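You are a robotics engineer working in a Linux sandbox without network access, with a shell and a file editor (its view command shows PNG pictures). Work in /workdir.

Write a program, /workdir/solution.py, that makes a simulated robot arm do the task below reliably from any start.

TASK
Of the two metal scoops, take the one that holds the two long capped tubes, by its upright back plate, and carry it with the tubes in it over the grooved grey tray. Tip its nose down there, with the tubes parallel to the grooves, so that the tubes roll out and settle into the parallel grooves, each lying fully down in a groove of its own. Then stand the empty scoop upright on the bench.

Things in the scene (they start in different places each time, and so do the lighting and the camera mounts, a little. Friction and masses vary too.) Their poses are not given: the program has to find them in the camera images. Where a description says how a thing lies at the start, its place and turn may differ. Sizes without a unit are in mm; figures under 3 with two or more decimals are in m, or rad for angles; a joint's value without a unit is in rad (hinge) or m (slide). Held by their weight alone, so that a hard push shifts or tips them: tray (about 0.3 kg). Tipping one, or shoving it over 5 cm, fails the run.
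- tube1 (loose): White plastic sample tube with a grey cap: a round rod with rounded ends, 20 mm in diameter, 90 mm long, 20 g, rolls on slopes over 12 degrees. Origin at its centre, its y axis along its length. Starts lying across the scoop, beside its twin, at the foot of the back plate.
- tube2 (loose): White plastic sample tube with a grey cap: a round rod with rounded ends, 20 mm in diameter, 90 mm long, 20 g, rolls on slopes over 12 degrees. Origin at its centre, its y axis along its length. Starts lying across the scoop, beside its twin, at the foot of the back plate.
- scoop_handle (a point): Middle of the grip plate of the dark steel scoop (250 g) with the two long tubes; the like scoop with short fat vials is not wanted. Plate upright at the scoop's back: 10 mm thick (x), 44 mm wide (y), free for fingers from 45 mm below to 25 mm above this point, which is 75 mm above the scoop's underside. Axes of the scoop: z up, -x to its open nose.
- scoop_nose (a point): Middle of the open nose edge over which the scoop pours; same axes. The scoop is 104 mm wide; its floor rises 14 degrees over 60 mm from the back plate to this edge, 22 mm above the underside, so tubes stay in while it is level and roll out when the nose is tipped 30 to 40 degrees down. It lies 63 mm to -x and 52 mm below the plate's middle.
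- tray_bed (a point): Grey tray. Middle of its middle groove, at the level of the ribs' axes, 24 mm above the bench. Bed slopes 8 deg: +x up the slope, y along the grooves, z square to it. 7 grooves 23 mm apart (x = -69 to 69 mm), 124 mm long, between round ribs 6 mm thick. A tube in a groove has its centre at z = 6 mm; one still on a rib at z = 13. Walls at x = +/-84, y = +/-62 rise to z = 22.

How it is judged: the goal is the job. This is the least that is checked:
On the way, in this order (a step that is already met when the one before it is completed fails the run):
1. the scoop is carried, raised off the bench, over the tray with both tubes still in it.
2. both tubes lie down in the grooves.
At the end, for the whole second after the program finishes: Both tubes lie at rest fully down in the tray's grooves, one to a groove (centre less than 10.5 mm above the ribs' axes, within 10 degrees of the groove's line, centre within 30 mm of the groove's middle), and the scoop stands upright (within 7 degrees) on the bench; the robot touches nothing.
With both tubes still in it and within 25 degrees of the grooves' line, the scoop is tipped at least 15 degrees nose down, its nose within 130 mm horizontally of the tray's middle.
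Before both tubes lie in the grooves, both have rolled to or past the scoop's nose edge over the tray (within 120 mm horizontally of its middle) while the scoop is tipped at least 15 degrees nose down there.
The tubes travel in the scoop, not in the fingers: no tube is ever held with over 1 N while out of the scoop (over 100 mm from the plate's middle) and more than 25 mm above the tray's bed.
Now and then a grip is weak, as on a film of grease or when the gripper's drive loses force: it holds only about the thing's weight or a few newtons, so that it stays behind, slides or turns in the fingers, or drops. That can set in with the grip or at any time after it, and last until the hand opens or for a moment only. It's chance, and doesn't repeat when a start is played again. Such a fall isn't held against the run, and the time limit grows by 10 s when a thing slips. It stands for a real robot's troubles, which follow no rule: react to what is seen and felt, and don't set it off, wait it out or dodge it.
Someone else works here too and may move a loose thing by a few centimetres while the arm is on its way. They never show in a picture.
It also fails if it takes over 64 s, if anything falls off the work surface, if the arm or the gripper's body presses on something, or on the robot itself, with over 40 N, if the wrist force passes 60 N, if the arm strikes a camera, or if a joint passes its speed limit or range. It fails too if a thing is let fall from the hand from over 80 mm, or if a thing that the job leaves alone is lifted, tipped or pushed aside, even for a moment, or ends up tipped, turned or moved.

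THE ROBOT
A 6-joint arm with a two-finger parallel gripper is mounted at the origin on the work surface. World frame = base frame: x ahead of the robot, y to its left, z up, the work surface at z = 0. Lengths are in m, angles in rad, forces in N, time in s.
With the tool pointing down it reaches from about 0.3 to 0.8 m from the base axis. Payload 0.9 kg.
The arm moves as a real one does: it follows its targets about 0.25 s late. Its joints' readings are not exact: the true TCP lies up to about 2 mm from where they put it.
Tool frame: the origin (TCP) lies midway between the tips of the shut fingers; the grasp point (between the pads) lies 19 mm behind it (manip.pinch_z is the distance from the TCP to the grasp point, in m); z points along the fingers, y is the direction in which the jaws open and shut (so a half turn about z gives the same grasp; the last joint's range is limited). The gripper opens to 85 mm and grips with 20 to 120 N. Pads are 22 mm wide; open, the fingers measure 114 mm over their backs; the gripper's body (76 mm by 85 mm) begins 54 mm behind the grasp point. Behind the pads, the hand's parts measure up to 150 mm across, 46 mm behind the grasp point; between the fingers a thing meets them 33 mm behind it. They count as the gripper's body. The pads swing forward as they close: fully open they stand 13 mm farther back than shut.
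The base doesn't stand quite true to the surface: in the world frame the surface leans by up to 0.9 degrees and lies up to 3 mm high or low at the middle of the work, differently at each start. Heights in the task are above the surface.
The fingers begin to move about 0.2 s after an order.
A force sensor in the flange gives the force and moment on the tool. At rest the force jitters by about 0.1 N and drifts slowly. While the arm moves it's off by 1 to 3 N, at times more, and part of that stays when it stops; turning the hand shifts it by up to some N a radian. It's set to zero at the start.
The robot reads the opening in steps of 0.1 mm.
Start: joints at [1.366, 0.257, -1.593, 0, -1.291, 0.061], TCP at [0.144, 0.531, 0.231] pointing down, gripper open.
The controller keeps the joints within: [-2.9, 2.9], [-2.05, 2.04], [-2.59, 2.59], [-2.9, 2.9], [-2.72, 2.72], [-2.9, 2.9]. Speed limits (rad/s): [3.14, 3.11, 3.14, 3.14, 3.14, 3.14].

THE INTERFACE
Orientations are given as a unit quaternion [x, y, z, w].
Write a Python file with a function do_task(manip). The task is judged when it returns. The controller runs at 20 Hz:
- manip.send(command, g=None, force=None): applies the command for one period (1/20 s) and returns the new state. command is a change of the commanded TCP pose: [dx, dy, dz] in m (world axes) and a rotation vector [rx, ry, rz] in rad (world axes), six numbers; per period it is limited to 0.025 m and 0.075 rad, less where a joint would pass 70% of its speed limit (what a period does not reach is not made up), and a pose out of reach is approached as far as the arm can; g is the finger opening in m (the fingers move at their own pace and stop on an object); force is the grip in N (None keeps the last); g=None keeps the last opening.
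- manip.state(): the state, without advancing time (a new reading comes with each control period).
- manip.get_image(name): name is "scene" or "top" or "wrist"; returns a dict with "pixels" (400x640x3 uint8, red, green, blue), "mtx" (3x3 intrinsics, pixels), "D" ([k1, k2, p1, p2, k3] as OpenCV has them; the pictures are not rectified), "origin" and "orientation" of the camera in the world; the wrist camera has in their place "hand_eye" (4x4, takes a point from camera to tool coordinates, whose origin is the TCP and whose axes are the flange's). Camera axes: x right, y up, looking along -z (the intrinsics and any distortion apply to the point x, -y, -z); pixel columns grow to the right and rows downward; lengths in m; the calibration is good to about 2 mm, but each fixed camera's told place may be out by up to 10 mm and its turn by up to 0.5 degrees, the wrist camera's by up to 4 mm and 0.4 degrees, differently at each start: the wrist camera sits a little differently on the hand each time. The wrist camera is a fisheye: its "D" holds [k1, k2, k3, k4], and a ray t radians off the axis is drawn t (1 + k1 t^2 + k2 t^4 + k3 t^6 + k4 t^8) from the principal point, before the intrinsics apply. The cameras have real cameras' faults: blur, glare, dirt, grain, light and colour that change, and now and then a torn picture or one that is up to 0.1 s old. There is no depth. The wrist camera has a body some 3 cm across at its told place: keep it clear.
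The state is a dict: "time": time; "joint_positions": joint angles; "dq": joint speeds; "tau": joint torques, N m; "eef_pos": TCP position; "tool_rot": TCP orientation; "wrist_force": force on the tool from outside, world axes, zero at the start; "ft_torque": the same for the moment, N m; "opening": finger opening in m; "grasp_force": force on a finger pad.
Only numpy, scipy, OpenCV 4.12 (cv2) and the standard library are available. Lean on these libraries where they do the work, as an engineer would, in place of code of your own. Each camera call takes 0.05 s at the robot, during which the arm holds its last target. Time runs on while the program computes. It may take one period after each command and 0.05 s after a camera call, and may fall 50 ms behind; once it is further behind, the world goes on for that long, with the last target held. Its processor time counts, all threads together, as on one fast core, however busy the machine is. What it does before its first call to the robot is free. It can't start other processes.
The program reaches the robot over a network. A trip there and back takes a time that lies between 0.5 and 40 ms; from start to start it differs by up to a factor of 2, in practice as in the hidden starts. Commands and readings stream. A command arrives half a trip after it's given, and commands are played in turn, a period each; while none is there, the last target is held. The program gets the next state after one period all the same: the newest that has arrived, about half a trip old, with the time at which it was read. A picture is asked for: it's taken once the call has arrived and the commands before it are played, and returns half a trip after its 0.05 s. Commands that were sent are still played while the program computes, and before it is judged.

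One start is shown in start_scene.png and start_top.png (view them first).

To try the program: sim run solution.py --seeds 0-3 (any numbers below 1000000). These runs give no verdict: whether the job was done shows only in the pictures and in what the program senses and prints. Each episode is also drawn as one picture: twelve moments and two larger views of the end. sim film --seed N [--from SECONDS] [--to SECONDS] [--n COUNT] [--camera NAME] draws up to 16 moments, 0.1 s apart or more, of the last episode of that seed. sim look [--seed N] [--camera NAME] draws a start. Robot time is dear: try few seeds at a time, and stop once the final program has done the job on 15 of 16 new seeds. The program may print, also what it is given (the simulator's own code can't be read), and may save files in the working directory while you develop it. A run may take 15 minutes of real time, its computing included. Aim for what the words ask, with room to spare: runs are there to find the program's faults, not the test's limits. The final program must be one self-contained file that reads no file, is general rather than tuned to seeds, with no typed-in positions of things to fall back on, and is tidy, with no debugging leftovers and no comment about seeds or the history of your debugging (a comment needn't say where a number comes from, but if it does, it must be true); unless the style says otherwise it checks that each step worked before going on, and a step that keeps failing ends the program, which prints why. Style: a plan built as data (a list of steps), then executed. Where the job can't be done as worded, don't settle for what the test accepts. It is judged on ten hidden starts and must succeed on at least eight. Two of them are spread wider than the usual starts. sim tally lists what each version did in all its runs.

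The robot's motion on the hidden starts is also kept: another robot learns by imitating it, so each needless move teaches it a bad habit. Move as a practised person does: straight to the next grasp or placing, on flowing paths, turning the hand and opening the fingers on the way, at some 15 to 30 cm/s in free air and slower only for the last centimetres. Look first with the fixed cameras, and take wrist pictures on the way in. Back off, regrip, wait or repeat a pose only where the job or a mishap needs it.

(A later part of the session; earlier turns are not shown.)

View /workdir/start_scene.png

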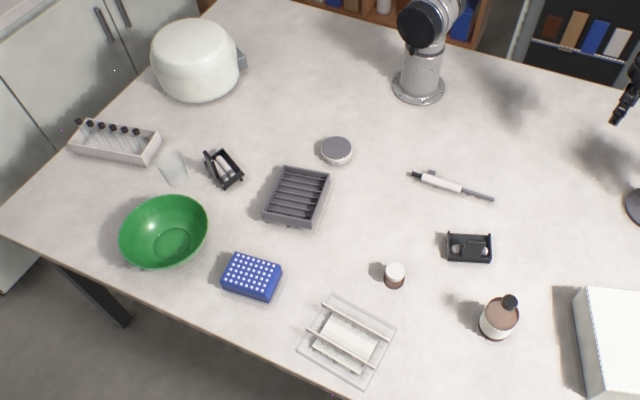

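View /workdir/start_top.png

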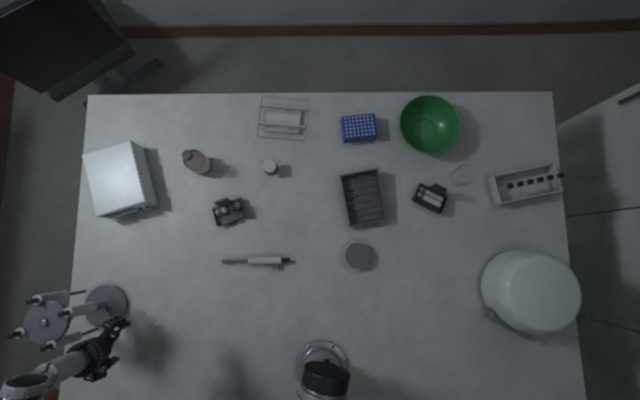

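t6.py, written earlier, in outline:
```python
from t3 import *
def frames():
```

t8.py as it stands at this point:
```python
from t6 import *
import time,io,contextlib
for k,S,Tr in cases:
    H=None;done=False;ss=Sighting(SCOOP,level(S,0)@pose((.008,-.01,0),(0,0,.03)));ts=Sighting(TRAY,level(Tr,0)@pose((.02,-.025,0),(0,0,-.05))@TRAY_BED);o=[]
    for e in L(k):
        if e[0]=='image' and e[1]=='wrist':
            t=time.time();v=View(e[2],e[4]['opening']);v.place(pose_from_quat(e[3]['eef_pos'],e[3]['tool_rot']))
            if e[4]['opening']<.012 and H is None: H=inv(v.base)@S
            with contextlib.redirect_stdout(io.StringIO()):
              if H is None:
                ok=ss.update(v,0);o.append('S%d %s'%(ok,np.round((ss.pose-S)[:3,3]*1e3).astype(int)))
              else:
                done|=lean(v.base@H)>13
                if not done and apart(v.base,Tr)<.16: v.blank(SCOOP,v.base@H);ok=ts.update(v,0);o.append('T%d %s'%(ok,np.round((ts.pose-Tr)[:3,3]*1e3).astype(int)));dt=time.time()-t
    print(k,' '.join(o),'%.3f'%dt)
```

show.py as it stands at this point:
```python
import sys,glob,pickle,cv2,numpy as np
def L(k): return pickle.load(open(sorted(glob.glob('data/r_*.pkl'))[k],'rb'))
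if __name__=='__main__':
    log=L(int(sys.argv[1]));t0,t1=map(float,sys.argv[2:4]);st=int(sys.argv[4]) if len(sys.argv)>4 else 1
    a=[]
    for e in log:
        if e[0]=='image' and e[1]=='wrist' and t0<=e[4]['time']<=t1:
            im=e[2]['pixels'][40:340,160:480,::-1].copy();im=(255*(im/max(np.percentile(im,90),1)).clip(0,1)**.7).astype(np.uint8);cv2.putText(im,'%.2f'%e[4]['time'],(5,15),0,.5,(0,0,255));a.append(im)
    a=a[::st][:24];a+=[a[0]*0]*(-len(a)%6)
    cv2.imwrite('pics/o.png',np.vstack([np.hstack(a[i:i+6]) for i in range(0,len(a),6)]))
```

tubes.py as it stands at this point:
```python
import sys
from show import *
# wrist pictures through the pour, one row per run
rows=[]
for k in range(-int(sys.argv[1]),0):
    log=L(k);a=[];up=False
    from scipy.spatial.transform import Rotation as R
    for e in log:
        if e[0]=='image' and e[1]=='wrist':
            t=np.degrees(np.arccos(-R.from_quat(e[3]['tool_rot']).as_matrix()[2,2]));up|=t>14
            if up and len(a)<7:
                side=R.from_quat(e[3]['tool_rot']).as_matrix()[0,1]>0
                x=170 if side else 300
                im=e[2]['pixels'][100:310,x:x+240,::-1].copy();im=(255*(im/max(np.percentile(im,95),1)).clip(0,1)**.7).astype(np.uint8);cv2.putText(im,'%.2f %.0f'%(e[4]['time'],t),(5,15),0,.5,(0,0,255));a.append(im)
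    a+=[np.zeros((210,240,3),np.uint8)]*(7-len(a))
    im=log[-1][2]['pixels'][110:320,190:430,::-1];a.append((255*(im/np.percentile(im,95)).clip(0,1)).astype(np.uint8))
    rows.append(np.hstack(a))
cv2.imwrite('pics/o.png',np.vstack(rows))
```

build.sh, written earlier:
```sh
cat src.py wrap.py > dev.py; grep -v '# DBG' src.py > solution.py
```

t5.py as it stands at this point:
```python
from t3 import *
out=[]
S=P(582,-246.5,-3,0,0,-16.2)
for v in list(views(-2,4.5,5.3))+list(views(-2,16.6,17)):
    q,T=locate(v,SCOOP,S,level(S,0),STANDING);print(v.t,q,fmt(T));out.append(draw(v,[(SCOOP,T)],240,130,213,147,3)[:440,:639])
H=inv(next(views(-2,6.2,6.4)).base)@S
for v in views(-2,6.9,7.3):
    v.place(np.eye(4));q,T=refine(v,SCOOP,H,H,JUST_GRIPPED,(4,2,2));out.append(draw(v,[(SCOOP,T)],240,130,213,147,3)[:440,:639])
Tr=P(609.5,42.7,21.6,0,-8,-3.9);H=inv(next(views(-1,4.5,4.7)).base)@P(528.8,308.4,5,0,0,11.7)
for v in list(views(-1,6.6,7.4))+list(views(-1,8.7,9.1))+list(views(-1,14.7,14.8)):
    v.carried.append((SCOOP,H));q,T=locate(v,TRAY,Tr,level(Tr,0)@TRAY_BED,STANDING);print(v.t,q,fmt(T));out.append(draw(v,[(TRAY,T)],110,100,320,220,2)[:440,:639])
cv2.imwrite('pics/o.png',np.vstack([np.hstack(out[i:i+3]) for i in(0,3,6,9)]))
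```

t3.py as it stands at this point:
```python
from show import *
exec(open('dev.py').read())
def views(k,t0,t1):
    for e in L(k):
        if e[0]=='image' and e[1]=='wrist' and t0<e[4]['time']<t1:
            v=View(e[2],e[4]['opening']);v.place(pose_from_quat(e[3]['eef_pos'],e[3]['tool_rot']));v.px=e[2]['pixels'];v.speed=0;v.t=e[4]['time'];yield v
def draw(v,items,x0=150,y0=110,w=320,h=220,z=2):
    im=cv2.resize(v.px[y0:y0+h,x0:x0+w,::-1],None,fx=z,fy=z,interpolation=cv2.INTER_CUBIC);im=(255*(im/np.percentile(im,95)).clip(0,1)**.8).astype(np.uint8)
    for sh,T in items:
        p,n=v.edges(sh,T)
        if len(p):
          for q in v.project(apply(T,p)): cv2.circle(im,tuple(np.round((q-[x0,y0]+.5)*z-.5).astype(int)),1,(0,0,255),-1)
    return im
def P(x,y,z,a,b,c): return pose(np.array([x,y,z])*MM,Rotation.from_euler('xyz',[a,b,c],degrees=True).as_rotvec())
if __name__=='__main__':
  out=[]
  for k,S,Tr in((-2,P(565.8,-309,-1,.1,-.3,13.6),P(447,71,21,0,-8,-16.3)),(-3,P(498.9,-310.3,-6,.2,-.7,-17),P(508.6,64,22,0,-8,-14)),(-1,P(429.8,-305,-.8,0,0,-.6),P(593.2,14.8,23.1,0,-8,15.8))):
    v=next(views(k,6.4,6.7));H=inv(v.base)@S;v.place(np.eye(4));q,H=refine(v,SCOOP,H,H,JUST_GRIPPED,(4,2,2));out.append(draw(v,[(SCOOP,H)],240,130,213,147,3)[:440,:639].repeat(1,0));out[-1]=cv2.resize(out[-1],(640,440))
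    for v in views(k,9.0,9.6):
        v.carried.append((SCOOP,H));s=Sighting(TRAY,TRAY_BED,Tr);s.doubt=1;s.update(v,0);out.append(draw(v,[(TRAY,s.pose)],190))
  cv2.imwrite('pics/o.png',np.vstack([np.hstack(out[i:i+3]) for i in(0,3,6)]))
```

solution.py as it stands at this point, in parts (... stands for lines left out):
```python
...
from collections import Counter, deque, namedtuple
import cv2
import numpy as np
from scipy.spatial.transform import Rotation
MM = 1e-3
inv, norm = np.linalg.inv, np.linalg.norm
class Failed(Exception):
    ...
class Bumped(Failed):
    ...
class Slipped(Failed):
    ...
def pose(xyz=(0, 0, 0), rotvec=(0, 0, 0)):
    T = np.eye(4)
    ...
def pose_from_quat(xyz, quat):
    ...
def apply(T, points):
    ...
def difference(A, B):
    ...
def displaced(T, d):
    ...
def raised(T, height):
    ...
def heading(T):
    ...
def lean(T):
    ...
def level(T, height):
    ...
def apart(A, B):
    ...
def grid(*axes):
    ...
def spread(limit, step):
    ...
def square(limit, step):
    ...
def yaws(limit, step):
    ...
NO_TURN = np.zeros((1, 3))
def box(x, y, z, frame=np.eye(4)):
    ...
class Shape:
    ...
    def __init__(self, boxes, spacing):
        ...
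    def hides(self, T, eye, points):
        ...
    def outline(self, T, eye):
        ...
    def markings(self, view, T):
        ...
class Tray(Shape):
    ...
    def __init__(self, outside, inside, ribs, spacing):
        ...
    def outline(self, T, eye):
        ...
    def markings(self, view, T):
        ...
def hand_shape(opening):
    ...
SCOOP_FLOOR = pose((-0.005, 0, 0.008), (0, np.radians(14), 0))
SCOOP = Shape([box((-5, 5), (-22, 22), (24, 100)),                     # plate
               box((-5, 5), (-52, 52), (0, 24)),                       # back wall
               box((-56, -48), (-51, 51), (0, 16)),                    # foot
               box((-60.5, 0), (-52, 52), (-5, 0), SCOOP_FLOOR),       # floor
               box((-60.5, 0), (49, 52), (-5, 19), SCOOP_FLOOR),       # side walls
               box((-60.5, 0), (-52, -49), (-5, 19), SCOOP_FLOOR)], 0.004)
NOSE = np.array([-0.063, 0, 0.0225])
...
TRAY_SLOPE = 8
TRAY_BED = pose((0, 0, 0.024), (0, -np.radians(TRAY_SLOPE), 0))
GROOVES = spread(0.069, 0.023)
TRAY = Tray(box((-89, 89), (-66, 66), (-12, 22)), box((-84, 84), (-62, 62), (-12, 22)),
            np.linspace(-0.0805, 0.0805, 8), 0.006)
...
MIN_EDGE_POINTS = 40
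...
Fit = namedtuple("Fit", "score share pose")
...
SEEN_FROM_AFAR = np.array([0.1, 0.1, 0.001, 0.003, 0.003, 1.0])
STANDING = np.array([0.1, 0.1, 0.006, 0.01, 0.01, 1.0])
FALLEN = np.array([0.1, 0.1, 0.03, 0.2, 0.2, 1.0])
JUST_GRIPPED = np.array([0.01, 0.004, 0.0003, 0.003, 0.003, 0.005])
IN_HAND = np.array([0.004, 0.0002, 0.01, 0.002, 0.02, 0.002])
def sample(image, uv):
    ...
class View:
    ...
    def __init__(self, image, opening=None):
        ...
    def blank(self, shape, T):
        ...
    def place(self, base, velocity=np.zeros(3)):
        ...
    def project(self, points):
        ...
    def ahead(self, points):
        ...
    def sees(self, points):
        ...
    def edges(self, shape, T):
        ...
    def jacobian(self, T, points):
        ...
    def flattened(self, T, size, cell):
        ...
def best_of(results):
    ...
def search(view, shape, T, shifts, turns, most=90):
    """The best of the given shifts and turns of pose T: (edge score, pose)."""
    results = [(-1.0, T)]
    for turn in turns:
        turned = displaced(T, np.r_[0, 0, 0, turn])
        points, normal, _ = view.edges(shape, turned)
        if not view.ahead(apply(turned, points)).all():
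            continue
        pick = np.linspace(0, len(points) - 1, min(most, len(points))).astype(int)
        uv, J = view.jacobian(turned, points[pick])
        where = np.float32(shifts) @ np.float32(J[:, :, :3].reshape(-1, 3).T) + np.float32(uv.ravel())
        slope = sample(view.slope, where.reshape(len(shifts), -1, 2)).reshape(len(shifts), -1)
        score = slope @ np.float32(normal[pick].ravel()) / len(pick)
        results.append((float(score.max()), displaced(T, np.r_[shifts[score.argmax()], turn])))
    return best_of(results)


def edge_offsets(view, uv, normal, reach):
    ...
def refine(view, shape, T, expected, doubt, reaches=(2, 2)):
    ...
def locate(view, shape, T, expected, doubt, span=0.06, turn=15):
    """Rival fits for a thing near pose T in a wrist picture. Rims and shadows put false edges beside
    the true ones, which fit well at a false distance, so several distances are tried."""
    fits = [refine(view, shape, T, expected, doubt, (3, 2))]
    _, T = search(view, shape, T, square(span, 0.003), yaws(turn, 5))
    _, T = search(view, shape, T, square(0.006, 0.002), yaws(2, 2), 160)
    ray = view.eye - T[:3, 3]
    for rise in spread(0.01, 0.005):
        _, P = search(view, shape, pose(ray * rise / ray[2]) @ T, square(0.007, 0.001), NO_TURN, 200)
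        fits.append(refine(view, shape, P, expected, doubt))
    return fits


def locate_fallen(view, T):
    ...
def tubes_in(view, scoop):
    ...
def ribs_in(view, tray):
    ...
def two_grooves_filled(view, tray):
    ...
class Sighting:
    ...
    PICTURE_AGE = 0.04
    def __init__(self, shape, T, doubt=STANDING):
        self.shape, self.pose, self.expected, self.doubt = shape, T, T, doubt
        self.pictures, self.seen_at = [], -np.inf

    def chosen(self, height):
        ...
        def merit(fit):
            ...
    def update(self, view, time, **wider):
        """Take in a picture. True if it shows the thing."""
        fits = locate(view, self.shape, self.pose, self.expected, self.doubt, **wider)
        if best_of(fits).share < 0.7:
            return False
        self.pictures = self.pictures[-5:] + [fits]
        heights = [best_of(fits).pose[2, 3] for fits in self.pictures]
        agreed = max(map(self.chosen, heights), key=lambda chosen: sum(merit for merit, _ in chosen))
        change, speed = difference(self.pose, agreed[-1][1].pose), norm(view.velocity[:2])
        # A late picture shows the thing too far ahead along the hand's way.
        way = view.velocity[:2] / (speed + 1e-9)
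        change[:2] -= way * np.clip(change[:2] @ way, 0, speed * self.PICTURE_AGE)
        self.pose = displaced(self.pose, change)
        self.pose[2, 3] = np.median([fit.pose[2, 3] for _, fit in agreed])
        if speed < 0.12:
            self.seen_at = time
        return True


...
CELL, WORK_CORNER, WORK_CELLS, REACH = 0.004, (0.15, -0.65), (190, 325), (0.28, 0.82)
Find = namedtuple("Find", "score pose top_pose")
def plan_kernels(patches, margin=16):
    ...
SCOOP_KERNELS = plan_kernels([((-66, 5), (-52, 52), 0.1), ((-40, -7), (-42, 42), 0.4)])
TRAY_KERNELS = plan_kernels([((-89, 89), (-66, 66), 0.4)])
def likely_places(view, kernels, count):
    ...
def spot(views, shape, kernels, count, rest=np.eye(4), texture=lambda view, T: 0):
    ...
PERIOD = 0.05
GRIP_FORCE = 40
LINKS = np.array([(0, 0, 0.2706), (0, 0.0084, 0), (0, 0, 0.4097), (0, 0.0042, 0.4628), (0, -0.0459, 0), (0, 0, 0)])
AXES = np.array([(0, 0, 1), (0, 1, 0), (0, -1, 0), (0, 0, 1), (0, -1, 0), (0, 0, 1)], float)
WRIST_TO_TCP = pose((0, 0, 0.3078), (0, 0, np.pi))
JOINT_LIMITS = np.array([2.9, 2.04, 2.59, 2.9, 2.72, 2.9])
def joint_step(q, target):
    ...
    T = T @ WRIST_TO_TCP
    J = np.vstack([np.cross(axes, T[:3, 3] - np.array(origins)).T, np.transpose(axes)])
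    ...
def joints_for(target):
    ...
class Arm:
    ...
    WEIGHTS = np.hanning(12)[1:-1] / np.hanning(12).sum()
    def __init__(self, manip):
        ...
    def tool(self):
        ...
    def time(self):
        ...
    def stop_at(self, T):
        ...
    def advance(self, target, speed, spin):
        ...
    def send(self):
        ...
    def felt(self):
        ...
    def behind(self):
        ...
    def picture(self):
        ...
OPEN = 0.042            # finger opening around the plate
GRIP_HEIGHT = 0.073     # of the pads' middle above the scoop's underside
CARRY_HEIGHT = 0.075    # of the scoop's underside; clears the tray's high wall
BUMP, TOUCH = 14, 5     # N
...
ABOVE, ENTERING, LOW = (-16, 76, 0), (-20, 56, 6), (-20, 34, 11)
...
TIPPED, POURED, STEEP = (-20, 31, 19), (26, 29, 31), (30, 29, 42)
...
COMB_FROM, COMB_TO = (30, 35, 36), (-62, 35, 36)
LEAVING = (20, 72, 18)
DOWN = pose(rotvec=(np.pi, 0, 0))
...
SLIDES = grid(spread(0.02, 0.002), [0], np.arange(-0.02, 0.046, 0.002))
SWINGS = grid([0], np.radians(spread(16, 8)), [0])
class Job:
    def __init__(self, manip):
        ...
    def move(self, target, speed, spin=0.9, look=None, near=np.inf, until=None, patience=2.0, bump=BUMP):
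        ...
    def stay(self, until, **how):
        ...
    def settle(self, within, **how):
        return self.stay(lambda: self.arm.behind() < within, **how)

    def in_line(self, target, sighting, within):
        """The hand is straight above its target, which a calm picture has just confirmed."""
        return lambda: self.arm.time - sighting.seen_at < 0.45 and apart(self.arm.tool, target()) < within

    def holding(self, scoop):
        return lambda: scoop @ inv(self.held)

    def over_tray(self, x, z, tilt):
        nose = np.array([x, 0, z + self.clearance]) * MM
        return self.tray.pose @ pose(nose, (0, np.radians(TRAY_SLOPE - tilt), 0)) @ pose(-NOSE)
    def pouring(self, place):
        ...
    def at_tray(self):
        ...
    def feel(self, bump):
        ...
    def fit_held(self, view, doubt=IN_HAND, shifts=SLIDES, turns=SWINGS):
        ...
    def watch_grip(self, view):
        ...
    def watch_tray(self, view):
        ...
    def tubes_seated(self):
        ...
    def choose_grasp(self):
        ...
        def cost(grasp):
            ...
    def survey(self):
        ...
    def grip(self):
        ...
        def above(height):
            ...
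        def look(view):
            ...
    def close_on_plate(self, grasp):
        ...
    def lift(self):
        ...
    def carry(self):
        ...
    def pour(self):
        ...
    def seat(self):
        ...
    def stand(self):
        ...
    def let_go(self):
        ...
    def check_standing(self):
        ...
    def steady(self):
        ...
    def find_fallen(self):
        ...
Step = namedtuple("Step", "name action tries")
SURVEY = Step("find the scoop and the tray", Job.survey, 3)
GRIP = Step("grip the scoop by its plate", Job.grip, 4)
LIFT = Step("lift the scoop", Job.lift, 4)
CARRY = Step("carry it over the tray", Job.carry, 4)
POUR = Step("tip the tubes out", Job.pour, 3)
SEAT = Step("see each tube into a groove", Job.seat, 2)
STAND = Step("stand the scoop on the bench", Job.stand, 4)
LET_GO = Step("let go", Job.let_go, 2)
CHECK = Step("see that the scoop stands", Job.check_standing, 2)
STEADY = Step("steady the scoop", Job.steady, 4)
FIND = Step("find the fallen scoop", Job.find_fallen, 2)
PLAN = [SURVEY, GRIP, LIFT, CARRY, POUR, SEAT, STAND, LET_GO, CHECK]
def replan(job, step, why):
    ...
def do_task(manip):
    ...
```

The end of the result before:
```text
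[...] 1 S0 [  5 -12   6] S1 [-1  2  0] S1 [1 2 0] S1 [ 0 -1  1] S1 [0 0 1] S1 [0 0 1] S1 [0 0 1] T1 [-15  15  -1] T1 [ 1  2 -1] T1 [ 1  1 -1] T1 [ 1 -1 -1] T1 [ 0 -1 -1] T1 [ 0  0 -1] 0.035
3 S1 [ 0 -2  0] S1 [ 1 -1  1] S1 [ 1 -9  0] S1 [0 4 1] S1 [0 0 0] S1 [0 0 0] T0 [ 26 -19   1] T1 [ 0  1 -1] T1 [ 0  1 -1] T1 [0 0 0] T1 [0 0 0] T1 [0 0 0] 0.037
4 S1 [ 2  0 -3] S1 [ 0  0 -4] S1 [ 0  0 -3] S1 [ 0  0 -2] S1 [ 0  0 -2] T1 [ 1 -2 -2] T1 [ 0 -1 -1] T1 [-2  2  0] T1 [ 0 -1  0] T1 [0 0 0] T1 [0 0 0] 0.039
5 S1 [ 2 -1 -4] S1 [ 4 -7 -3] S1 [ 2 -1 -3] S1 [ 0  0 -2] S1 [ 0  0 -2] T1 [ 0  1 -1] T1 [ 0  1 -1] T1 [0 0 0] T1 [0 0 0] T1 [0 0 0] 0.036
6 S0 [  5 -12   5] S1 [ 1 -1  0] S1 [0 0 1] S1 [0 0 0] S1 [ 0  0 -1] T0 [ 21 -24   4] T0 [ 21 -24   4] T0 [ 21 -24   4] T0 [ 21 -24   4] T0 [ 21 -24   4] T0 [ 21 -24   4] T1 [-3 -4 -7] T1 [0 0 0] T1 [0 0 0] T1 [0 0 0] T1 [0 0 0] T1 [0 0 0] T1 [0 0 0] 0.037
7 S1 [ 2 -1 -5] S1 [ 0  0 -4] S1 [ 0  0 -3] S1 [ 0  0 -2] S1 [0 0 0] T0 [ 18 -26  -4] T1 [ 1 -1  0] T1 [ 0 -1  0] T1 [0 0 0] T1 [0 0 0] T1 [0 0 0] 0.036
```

```bash
cd /workdir; sed -i 's/p,n=v.edges(sh,T)$/p,n,m=v.edges(sh,T);p=p[m]/' t3.py; cat > t5.py <<'E'
from t6 import *
k,S,Tr=cases[5];out=[];H=inv(next(views(k,6.2,6.4)).base)@S
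for v in views(k,8.1,9.7):
    v.blank(SCOOP,v.base@H);T0=level(Tr,0)@pose((.02,-.025,0),(0,0,-.05))@TRAY_BED
    a,T=search(v,TRAY,T0,square(.06,.003),yaws(15,5));b,_=search(v,TRAY,Tr,square(.002,.001),NO_TURN);print(a,fmt(T),b)
    v.px=(v.px*(.6+.4*v.clear[...,None])).astype(np.uint8);out.append(draw(v,[(TRAY,T)],190,100))
cv2.imwrite('pics/o.png',np.vstack([np.hstack(out[i:i+3]) for i in(0,3)]))
E
python3 t5.py
```

View /workdir/pics/o.png

```text
0.18056492507457733 (496.2 -45.7 24.0 | -0.0 -8.0 -4.8) 0.13948358595371246
0.20059996843338013 (493.2 -36.7 24.0 | 0.0 -8.0 0.2) 0.19816580414772034
0.18624816834926605 (493.2 -3.7 24.0 | 0.0 -8.0 0.2) 0.20680302381515503
0.19135619699954987 (493.2 -3.7 24.0 | 0.0 -8.0 0.2) 0.24673599004745483
0.199759379029274 (493.2 -36.7 24.0 | -0.0 -8.0 -4.8) 0.2471168488264084
0.19288001954555511 (493.2 2.3 24.0 | 0.0 -8.0 0.2) 0.30330827832221985
```

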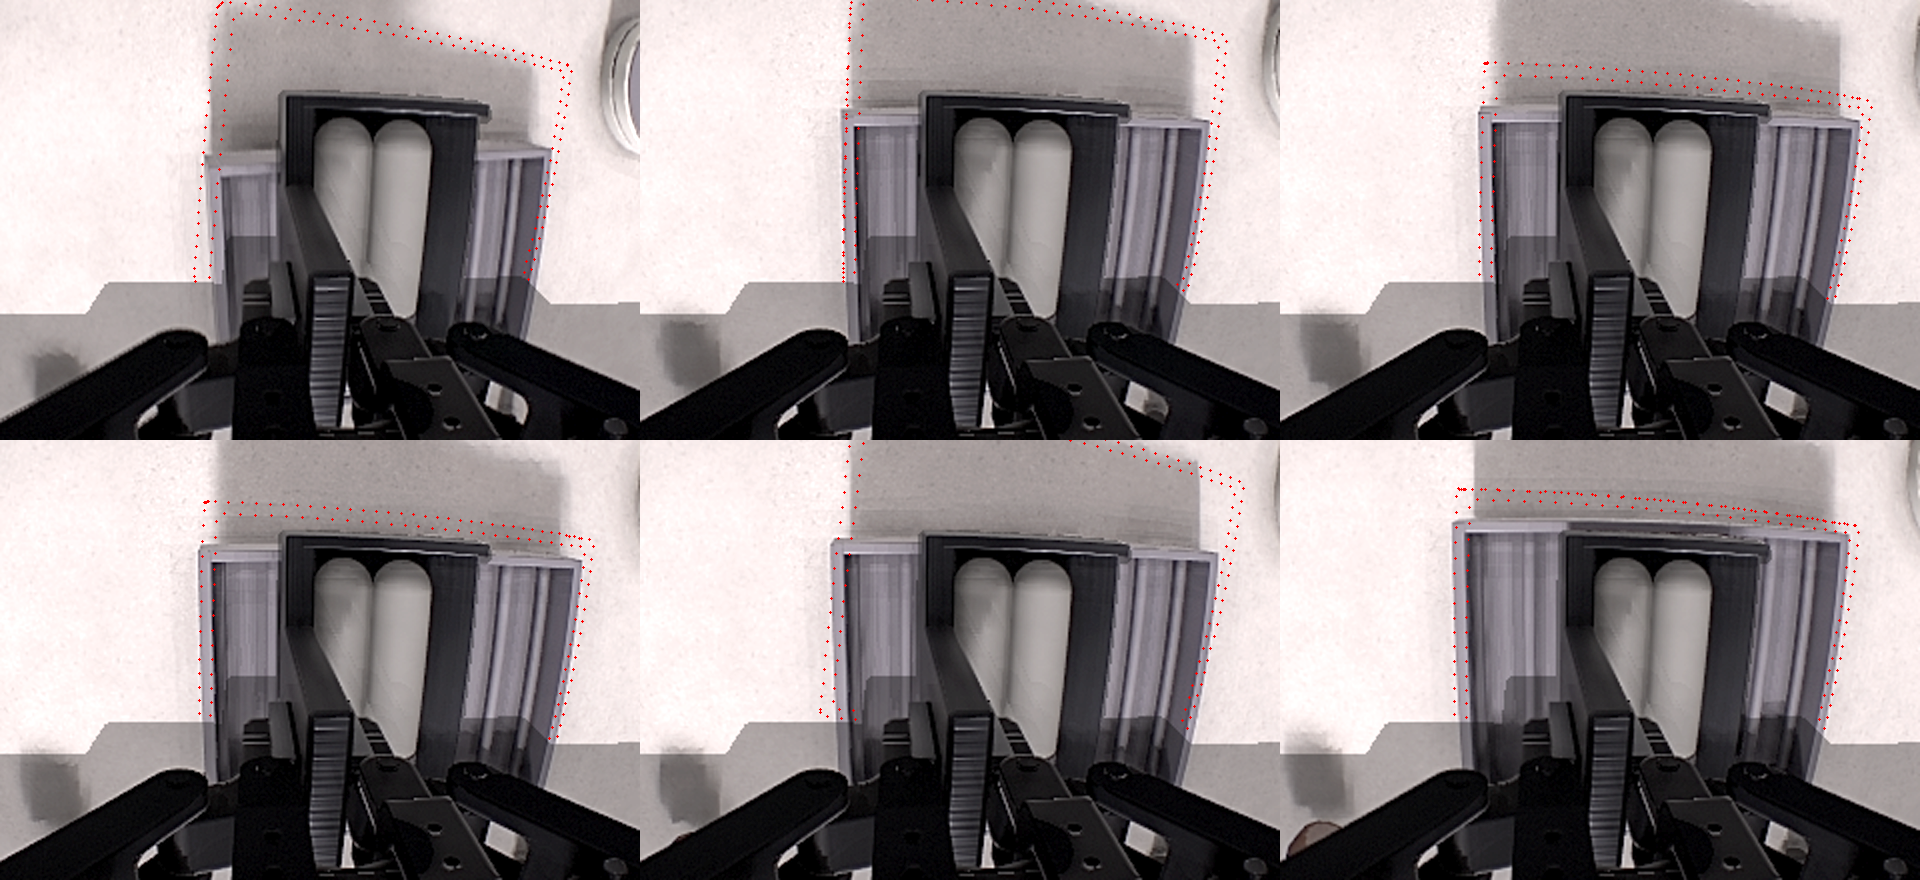

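```bash
cd /workdir; cat > ed.py <<'E'
s=open('src.py').read()
def rep(a,b):
    global s
    assert s.count(a)>=1,a
    s=s.replace(a,b)
def cut(a,b,new):
    global s
    i=s.index(a);j=s.index(b,i);s=s[:i]+new+s[j:]
def save():
    open('src.py','w').write(s)
    import os;os.system('sh build.sh')
E
python3 - <<'E'
from ed import *
cut("        slope = sample(view.slope, where","        results.append",'''        where = where.reshape(len(shifts), -1, 2)
        match = sample(view.slope, where).reshape(len(shifts), -1) @ np.float32(normal[pick].ravel())
        score = match / (0.8 * sample(view.clear, where).sum(1) + 0.2 * len(pick))
''')
cut("    _, T = search(view, shape, T, square(span, 0.003)","    ray = view.eye",'''    if fits[0].share > 0.85:
        T = fits[0].pose
    else:
        _, turned = search(view, shape, T, square(span, 0.004), yaws(turn, 5))
        _, shifted = search(view, shape, T, square(0.8 * span, 0.0015), NO_TURN, 130)
        _, T = best_of(search(view, shape, P, square(0.006, 0.0015), yaws(2, 2), 200) for P in (turned, shifted))
''')
rep("for _, fit in agreed])","for _, fit in agreed[-4:]])")
save()
E
OMP_NUM_THREADS=1 python3 t8.py
```

```text
2 S0 [10 -8  1] S1 [-1  2 -1] S1 [ 0 -1 -1] S1 [ 0  0 -1] S1 [0 0 0] S1 [ 0  0 -1] T0 [ 12 -30  -4] T1 [ 0  1 -1] T1 [0 0 0] T1 [0 0 0] T1 [0 0 0] 0.037
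1 S0 [  5 -12   6] S1 [-1  2  0] S1 [1 2 0] S1 [ 0 -1  1] S1 [0 0 1] S1 [0 0 1] S1 [0 0 1] T1 [-15  15  -1] T1 [ 1  2 -1] T1 [ 1  1 -1] T1 [ 1 -1 -1] T1 [ 0 -1 -1] T1 [ 0  0 -1] 0.026
3 S1 [ 0 -2  0] S1 [ 1 -1  1] S1 [ 1 -5  0] S1 [ 0  4 -1] S1 [ 0  0 -1] S1 [ 0  0 -1] T0 [ 26 -19   1] T1 [ 0  1 -1] T1 [ 0  1 -1] T1 [ 0  0 -1] T1 [0 0 0] T1 [0 0 0] 0.030
4 S1 [ 2  0 -3] S1 [ 0  0 -4] S1 [ 0  0 -3] S1 [ 0  0 -2] S1 [ 0  0 -1] T1 [ 1 -2 -2] T1 [ 0 -1 -1] T1 [-2  1  0] T1 [ 0 -1  0] T1 [0 0 0] T1 [0 0 0] 0.028
5 S1 [ 2 -1 -4] S1 [ 4 -7 -3] S1 [ 2 -1 -3] S1 [ 0  0 -2] S1 [ 0  0 -1] T1 [ 0  1 -1] T1 [ 0  1 -1] T1 [0 0 0] T1 [0 0 0] T1 [0 0 0] 0.032
6 S0 [  5 -12   5] S1 [ 1 -1  0] S1 [ 0  0 -1] S1 [ 0  0 -1] S1 [ 0  0 -1] T0 [ 21 -24   4] T1 [ 1 -5  0] T1 [-1  9  0] T1 [-1  8  0] T1 [-1  8  0] T1 [0 0 0] T1 [0 1 0] T1 [0 0 0] T1 [0 0 0] T1 [0 0 0] T1 [0 0 0] T1 [0 0 0] T1 [0 0 0] 0.069
7 S1 [ 2 -1 -5] S1 [ 0  0 -4] S1 [ 0  0 -3] S1 [ 0  0 -2] S1 [0 0 0] T0 [ 18 -26  -4] T1 [ 1 -1  0] T1 [ 0 -1  0] T1 [0 0 0] T1 [0 0 0] T1 [0 0 0] 0.025
```

```bash
cd /workdir; python3 - <<'E'
from ed import *
rep("self.pictures, self.seen_at = [], -np.inf","self.pictures, self.seen_at, self.seen_from = [], -np.inf, None")
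rep('''        if speed < 0.12:
            self.seen_at = time
''','''        self.seen_at, self.seen_from = time, view.base
''')
cut('''        """The hand is straight above its target''',"    def holding",'''        """A test that the hand is straight above its target, and that a picture from there agrees."""
        return lambda: (self.arm.time - sighting.seen_at < 0.45 and apart(self.arm.tool, target()) < within
                        and apart(sighting.seen_from, target()) < 2 * within)

''')
save()
E
cat > tubes.py <<'E'
import sys
from show import *
from scipy.spatial.transform import Rotation as R
import re
txt=open(sys.argv[1]).read();out=[]
for seed,body in re.findall(r'seed (\d+): (.*?)(?=\nseed )',txt,re.S):
    m=re.search(r'LOG (\S+)',body)
    if not m: continue
    log=pickle.load(open(m[1],'rb'));W=[e for e in log if e[0]=='image' and e[1]=='wrist']
    tl=[np.degrees(np.arccos(-R.from_quat(e[3]['tool_rot']).as_matrix()[2,2])) for e in W];k=[i for i,t in enumerate(tl) if t>27] or [len(W)-1]
    e=W[k[-1]];x=90 if R.from_quat(e[3]['tool_rot']).as_matrix()[0,1]>0 else 330
    nm=lambda im:(255*(im/max(np.percentile(im,97),1)).clip(0,1)**.7).astype(np.uint8)
    a=nm(e[2]['pixels'][100:320,x:x+240,::-1]);cv2.putText(a,seed,(5,18),0,.6,(0,0,255),2)
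    b=nm(W[-1][2]['pixels'][100:320,250:410,::-1]);c=nm(cv2.resize(log[-1][2]['pixels'][130:260,240:382,::-1],(240,220),interpolation=cv2.INTER_CUBIC))
    out.append(np.hstack([a,b,c]))
out+=[out[0]*0]*(-len(out)%3)
cv2.imwrite('pics/o.png',np.vstack([np.hstack(out[i:i+3]) for i in range(0,len(out),3)]))
E
cat > go.sh <<'E'
sim run ${2:-dev.py} --seeds $1 > out.txt; cp out.txt out_$1_$(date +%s).txt
grep -E "^seed [0-9]+:|peaks|could not|Giving|Done|grooves \[|not seated|down|gripped|fallen|steady|Error|Traceback|INJ" out.txt | sed 's/(forces smoothed.*limit)//' | cut -c1-200; python3 tubes.py out.txt
E
sh go.sh 7-15
```

View /workdir/pics/o.png

```text
seed 7: ran (16.84 s, 0.49 s of it while the program computed)
  peaks : {'wrist_N': 11.82, 'joint_speed': 0.28}
    gripped 0.91 [-0.1 -1.  -0.1  1.   0.  -2.1] [-0.2 -0.3  1.1  0.   0.   0. ]
    grooves [-1.14 -0.03 -0.69  0.05 -2.3  -2.3  -2.3 ]
    down [ 0.2  0.1  3.4  0.7 -0.2  0.2] [-0.9 -1.3  8.3]
    Done: the tubes lie in the grooves and the scoop stands on the bench.
seed 8: ran (15.63 s, 0.79 s of it while the program computed)
  peaks : {'wrist_N': 10.17, 'joint_speed': 0.3}; upsets: ['tray was moved 16 mm at 7.4 s']
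    gripped 0.94 [-0.5 -1.4 -0.   0.1  0.   1.5] [-1.5 -0.   1.2  0.   0.   0. ]
    5.6 s: could not carry it over the tray: the wrist felt 15 N
    steady 0.92 [-0.6  0.1  1.1  0.   0.1  0.5]
    grooves [-0.66  0.01  0.06 -0.56 -2.3  -2.3  -2.3 ]
    down [ 0.2  0.4  0.8  1.2 -0.4  0. ] [ 1.3  0.5 -3.3]
    Done: the tubes lie in the grooves and the scoop stands on the bench.
seed 9: ran (15.82 s, 1.06 s of it while the program computed)
  peaks : {'wrist_N': 5.21, 'joint_speed': 0.29}; upsets: ['tray was moved 22 mm at 6.7 s']
    gripped 0.83 [-0.3  1.8  0.1 -0.6 -0.   2.4] [-0.1 -0.5  1.1  0.   0.   0. ]
    grooves [-0.89 -0.55 -0.3  -0.99 -2.3  -2.3  -2.3 ]
    down [0.2 0.4 0.8 1.2 0.2 0. ] [-0.6  1.1 -2.8]
    Done: the tubes lie in the grooves and the scoop stands on the bench.
seed 10: ran (15.35 s, 0.57 s of it while the program computed)
  peaks : {'wrist_N': 4.64, 'joint_speed': 0.43}
    gripped 0.93 [-0.6 -2.   0.1 -0.3 -0.2 -0.6] [ 0.3 -0.4  1.3  0.   0.   0. ]
    grooves [-1.17 -0.07  0.04 -0.64 -2.3  -2.3  -2.3 ]
    down [0.2 0.3 0.8 1.  0.2 0. ] [ 0.2 -1.7 -2.3]
    Done: the tubes lie in the grooves and the scoop stands on the bench.
seed 11: ran (15.77 s, 0.6 s of it while the program computed)
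  peaks : {'wrist_N': 5.31, 'joint_speed': 0.27}
    gripped 0.95 [-0.4  1.6 -0.   0.2  0.1 -1. ] [-0.5 -0.3  1.2  0.   0.   0. ]
    grooves [-0.89  0.04 -0.72  0.04 -2.3  -2.3  -2.3 ]
    down [ 0.2  0.4  0.8  1.  -0.8  0. ] [-0.6  0.6 -1.5]
    Done: the tubes lie in the grooves and the scoop stands on the bench.
seed 12: ran (16.37 s, 0.79 s of it while the program computed)
  peaks : {'wrist_N': 4.95, 'joint_speed': 0.3}
    gripped 0.83 [-0.2 -0.3 -0.1  1.1 -0.2  1.6] [-0.5 -0.4 -0.2  0.   0.   0. ]
    grooves [-0.6  -1.79 -1.74 -1.2  -2.3  -2.3  -2.3 ]
    grooves [-1.05 -1.79 -1.72 -0.71 -2.3  -2.3  -2.3 ]
    down [ 0.2  0.3  0.8  0.9 -0.5  0.1] [-1.2  0.1 -2.4]
    Done: the tubes lie in the grooves and the scoop stands on the bench.
seed 13: ran (16.87 s, 0.97 s of it while the program computed)
  peaks : {'wrist_N': 7.68, 'joint_speed': 0.27}; upsets: ['tray was moved 32 mm at 2.9 s']
    gripped 0.92 [-0.8  2.  -0.1  1.3 -0.  -1.7] [-0.5 -0.2  1.2  0.   0.   0. ]
    grooves [-0.68 -0.66 -0.5  -1.08 -2.3  -2.3  -2.3 ]
    grooves [-0.66 -0.79 -0.32 -1.28 -2.3  -2.3  -2.3 ]
    grooves [-0.68 -0.66  0.08  0.03 -2.3  -2.3  -2.3 ]
    down [ 0.2  0.3  0.8  1.  -0.6  0. ] [ 0.5  0.4 -1.8]
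    Done: the tubes lie in the grooves and the scoop stands on the bench.
seed 14: ran (16.02 s, 0.82 s of it while the program computed)
  peaks : {'wrist_N': 4.45, 'joint_speed': 0.29}
    gripped 0.92 [ 0.1  1.   0.  -0.3  0.3  3.1] [-0.6 -0.3  1.   0.   0.   0. ]
    grooves [-1.43 -1.44 -0.51 -0.85 -2.3  -2.3  -2.3 ]
    down [0.1 0.4 0.8 1.3 0.  0. ] [-0.1  0.7 -2. ]
    Done: the tubes lie in the grooves and the scoop stands on the bench.
seed 15: ran (14.07 s, 1.06 s of it while the program computed)
  peaks : {'wrist_N': 6.12, 'joint_speed': 0.31}
    gripped 0.89 [-0.  -3.1 -0.1  1.1 -0.2  0.6] [-1.1 -0.4  0.5  0.   0.   0. ]
    grooves [-0.89 -0.92 -0.03 -0.08 -2.3  -2.3  -2.3 ]
    down [ 0.2  0.4  0.8  1.2 -0.5  0. ] [-0.6 -0.8 -1.4]
    Done: the tubes lie in the grooves and the scoop stands on the bench.
```

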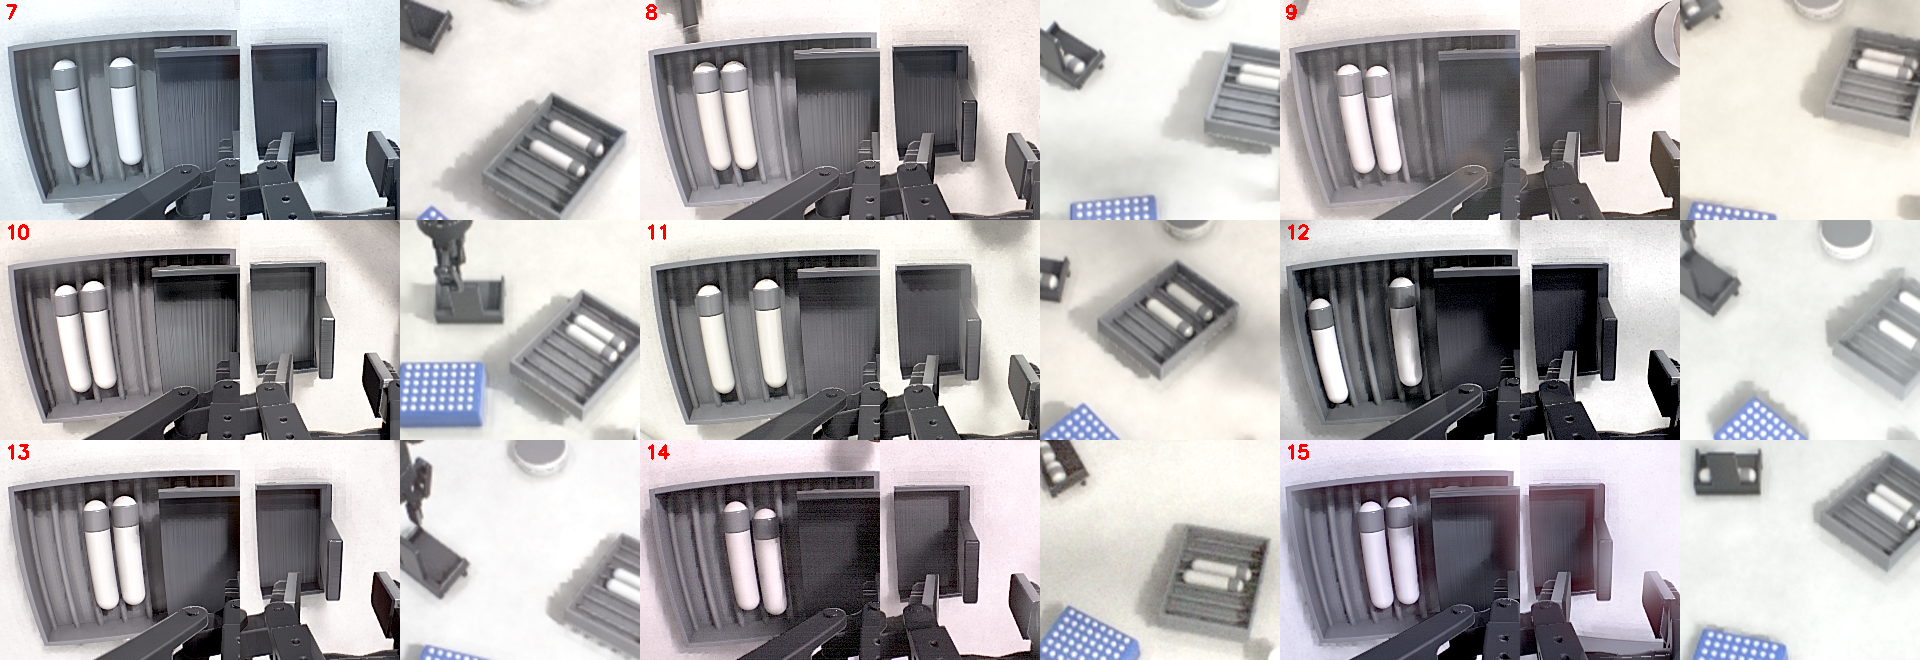

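```bash
cd /workdir; sed -n '/^seed 7:/,/^seed 8:/p' out.txt | grep -v -- '->' | cut -c1-125; cat > speed.py <<'E'
import re,pickle,sys,numpy as np,cv2
txt=open('out.txt').read();fs=re.findall(r'LOG (\S+)',txt)[:4];im=np.full((250*len(fs),1800,3),255,np.uint8)
for k,f in enumerate(fs):
    S=[e[3] if e[0]=='send' else e[4] for e in pickle.load(open(f,'rb'))];t=np.array([s['time'] for s in S]);P=np.array([s['eef_pos'] for s in S]);ok=np.r_[True,np.diff(t)>.01];t,P=t[ok],P[ok]
    v=np.linalg.norm(np.diff(P,axis=0),axis=1)/np.diff(t);y0=250*k+240
    cv2.line(im,(0,y0),(1800,y0),(0,0,0));cv2.polylines(im,[np.int32(np.c_[t[1:]*100,y0-v*600])],False,(0,0,255));cv2.polylines(im,[np.int32(np.c_[t*100,y0-P[:,2]*900])],False,(255,0,0))
cv2.imwrite('pics/sp.png',im)
E
python3 speed.py
```

View /workdir/pics/sp.png

```text
seed 7: ran (16.84 s, 0.49 s of it while the program computed)
  peaks (forces smoothed over 0.04 s; joint_speed as a share of its limit): {'wrist_N': 11.82, 'joint_speed': 0.28}
  printed:
    scoop (508.1 -328.6 -0.2 | 0.0 -0.0 -3.7) tray (627.4 -11.0 23.9 | 0.0 -8.0 -9.6)
    3.80 scoop 0.96 0.98 v0.31 (513.4 -330.9 0.1 | 0.0 -0.0 -3.9) tool (459.4 -207.9 181.2 | 179.7 0.1 84.8)
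    4.11 scoop 0.89 0.94 v0.22 (511.9 -332.9 -5.4 | 0.3 -0.5 -4.5) tool (492.0 -286.9 174.9 | 179.7 0.1 85.8)
    4.41 scoop 0.92 0.94 v0.11 (511.9 -334.0 -6.5 | 0.1 -0.4 -3.6) tool (505.9 -322.3 156.2 | 180.0 0.0 86.2)
    tubes [1.29 1.19 1.34]
    4.71 scoop 0.97 0.97 v0.08 (511.6 -333.2 -4.6 | 0.2 -0.4 -3.5) tool (510.4 -327.8 126.9 | 179.6 -0.2 85.9)
    5.02 scoop 0.97 0.97 v0.08 (511.6 -332.8 -3.3 | 0.3 -0.6 -3.7) tool (510.4 -331.3 106.2 | 179.6 -0.2 86.2)
    gripped 0.91 [-0.1 -1.  -0.1  1.   0.  -2.1] [-0.2 -0.3  1.1  0.   0.   0. ]
    6.17 held 0.93 [-0.1  0.1 -1.4  0.3  2.7 -0.3] 0.009504 44 [-1.1  1.4  6.6] tilt 0.7
    6.47 held 0.92 [-0.3  0.2 -0.8  0.5  2.3 -0.2] 0.009792 22 [-0.5  0.8 -2.4] tilt 0.6
    6.78 held 0.93 [-0.6  0.2  2.8  0.5 -0.4 -0.2] 0.009504 47 [-0.7 -1.9 -2.7] tilt 0.4
    7.08 held 0.93 [-0.5  0.2  2.8  0.5 -3.  -0.2] 0.009504 47 [-1.5 -0.7 -1.5] tilt 0.2
    7.38 held 0.94 [-0.5  0.2  2.9  0.4 -2.7 -0.1] 0.009504 47 [-0.1  0.5 -3.4] tilt 0.1
    7.69 held 0.93 [-0.5  0.2  2.9  0.4 -3.  -0.1] 0.009504 47 [-0.2  1.9 -3.4] tilt 0.4
    7.99 held 0.94 [-0.5  0.2  3.   0.5 -3.7 -0.3] 0.009504 47 [-1.4 -1.8 -0.5] tilt 0.4
    7.99 tray 0.79 0.82 v0.24 (631.7 -10.0 25.4 | 0.5 -8.3 -9.1) tool (612.0 -128.6 134.7 | 179.6 -0.1 82.5)
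    8.30 held 0.95 [-0.5  0.1  3.3  0.2  7.7 -0. ] 0.009504 47 [ 0.2 -0.3 -2.4] tilt 0.4
    8.30 tray 0.79 0.90 v0.21 (631.6 -11.2 25.2 | 0.0 -8.1 -9.1) tool (642.9 -65.2 134.7 | 179.6 -0.1 81.4)
    8.60 held 0.90 [-0.5  0.1  3.7  0.1  9.1  0. ] 0.009504 47 [ 0.1  0.3 -2. ] tilt 2.5
    8.60 tray 1.00 0.99 v0.08 (631.3 -12.9 25.3 | 0.1 -8.0 -9.0) tool (663.5 -25.2 128.7 | 177.5 -0.4 81.0)
    8.90 held 0.85 [-0.5  0.   3.5  0.   7.9 -0.2] 0.009504 47 [-0.2 -0.2 -2.3] tilt 5.4
    8.90 tray 1.06 0.99 v0.02 (631.2 -12.9 25.6 | 0.0 -8.0 -9.0) tool (663.7 -18.4 119.2 | 174.6 -0.2 80.9)
    9.21 held 0.87 [-0.3 -0.  -0.4 -0.   7.  -0.2] 0.009504 47 [ 0.2 -0.  -3.4] tilt 8.3
    10.36 held 0.81 [-0.8  0.1  1.3  0.4 -6.1 -0.2] 0.009504 48 [-2.  -0.1 -2.1] tilt 29.9
    grooves [-1.14 -0.03 -0.69  0.05 -2.3  -2.3  -2.3 ]
    10.47 held 0.81 [-0.8  0.1  1.3  0.4 -5.5 -0.2] 0.009504 48 [-1.8  1.  -1.9] tilt 30.5
    10.77 held 0.82 [-0.8  0.1  1.3  0.4 -4.8 -0.2] 0.009504 48 [-2.5 -0.1 -1.6] tilt 29.8
    11.07 held 0.87 [-0.6  0.1  1.7  0.4 -3.2 -0.3] 0.009504 48 [ 0.4  3.2 -1.8] tilt 23.0
    11.38 held 0.95 [-0.7  0.1  2.1  0.3  2.6 -0.3] 0.009504 48 [-1.5  2.2 -3.9] tilt 16.0
    11.68 held 0.95 [-0.6  0.1  2.4  0.4 -2.8 -0.4] 0.009504 48 [-0.1  0.5 -1.8] tilt 11.7
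    11.98 held 0.93 [-0.6  0.2  2.6  0.4 -2.3 -0.3] 0.009504 48 [ 0.9  1.4 -2.2] tilt 7.6
    12.28 held 0.93 [-0.6  0.2  2.7  0.4 -2.2 -0.3] 0.009504 48 [ 0.3  1.3 -1.9] tilt 3.7
    down [ 0.2  0.1  3.4  0.7 -0.2  0.2] [-0.9 -1.3  8.3]
    15.43 scoop 0.98 0.98 v0.05 (511.4 -332.5 -1.7 | 0.6 -0.7 -3.3) tool (511.3 -333.2 113.3 | 179.3 -0.4 86.4)
    Done: the tubes lie in the grooves and the scoop stands on the bench.
    LOG /workdir/data/r_1799216243296896896.pkl
seed 8: ran (15.63 s, 0.79 s of it while the program computed)
```

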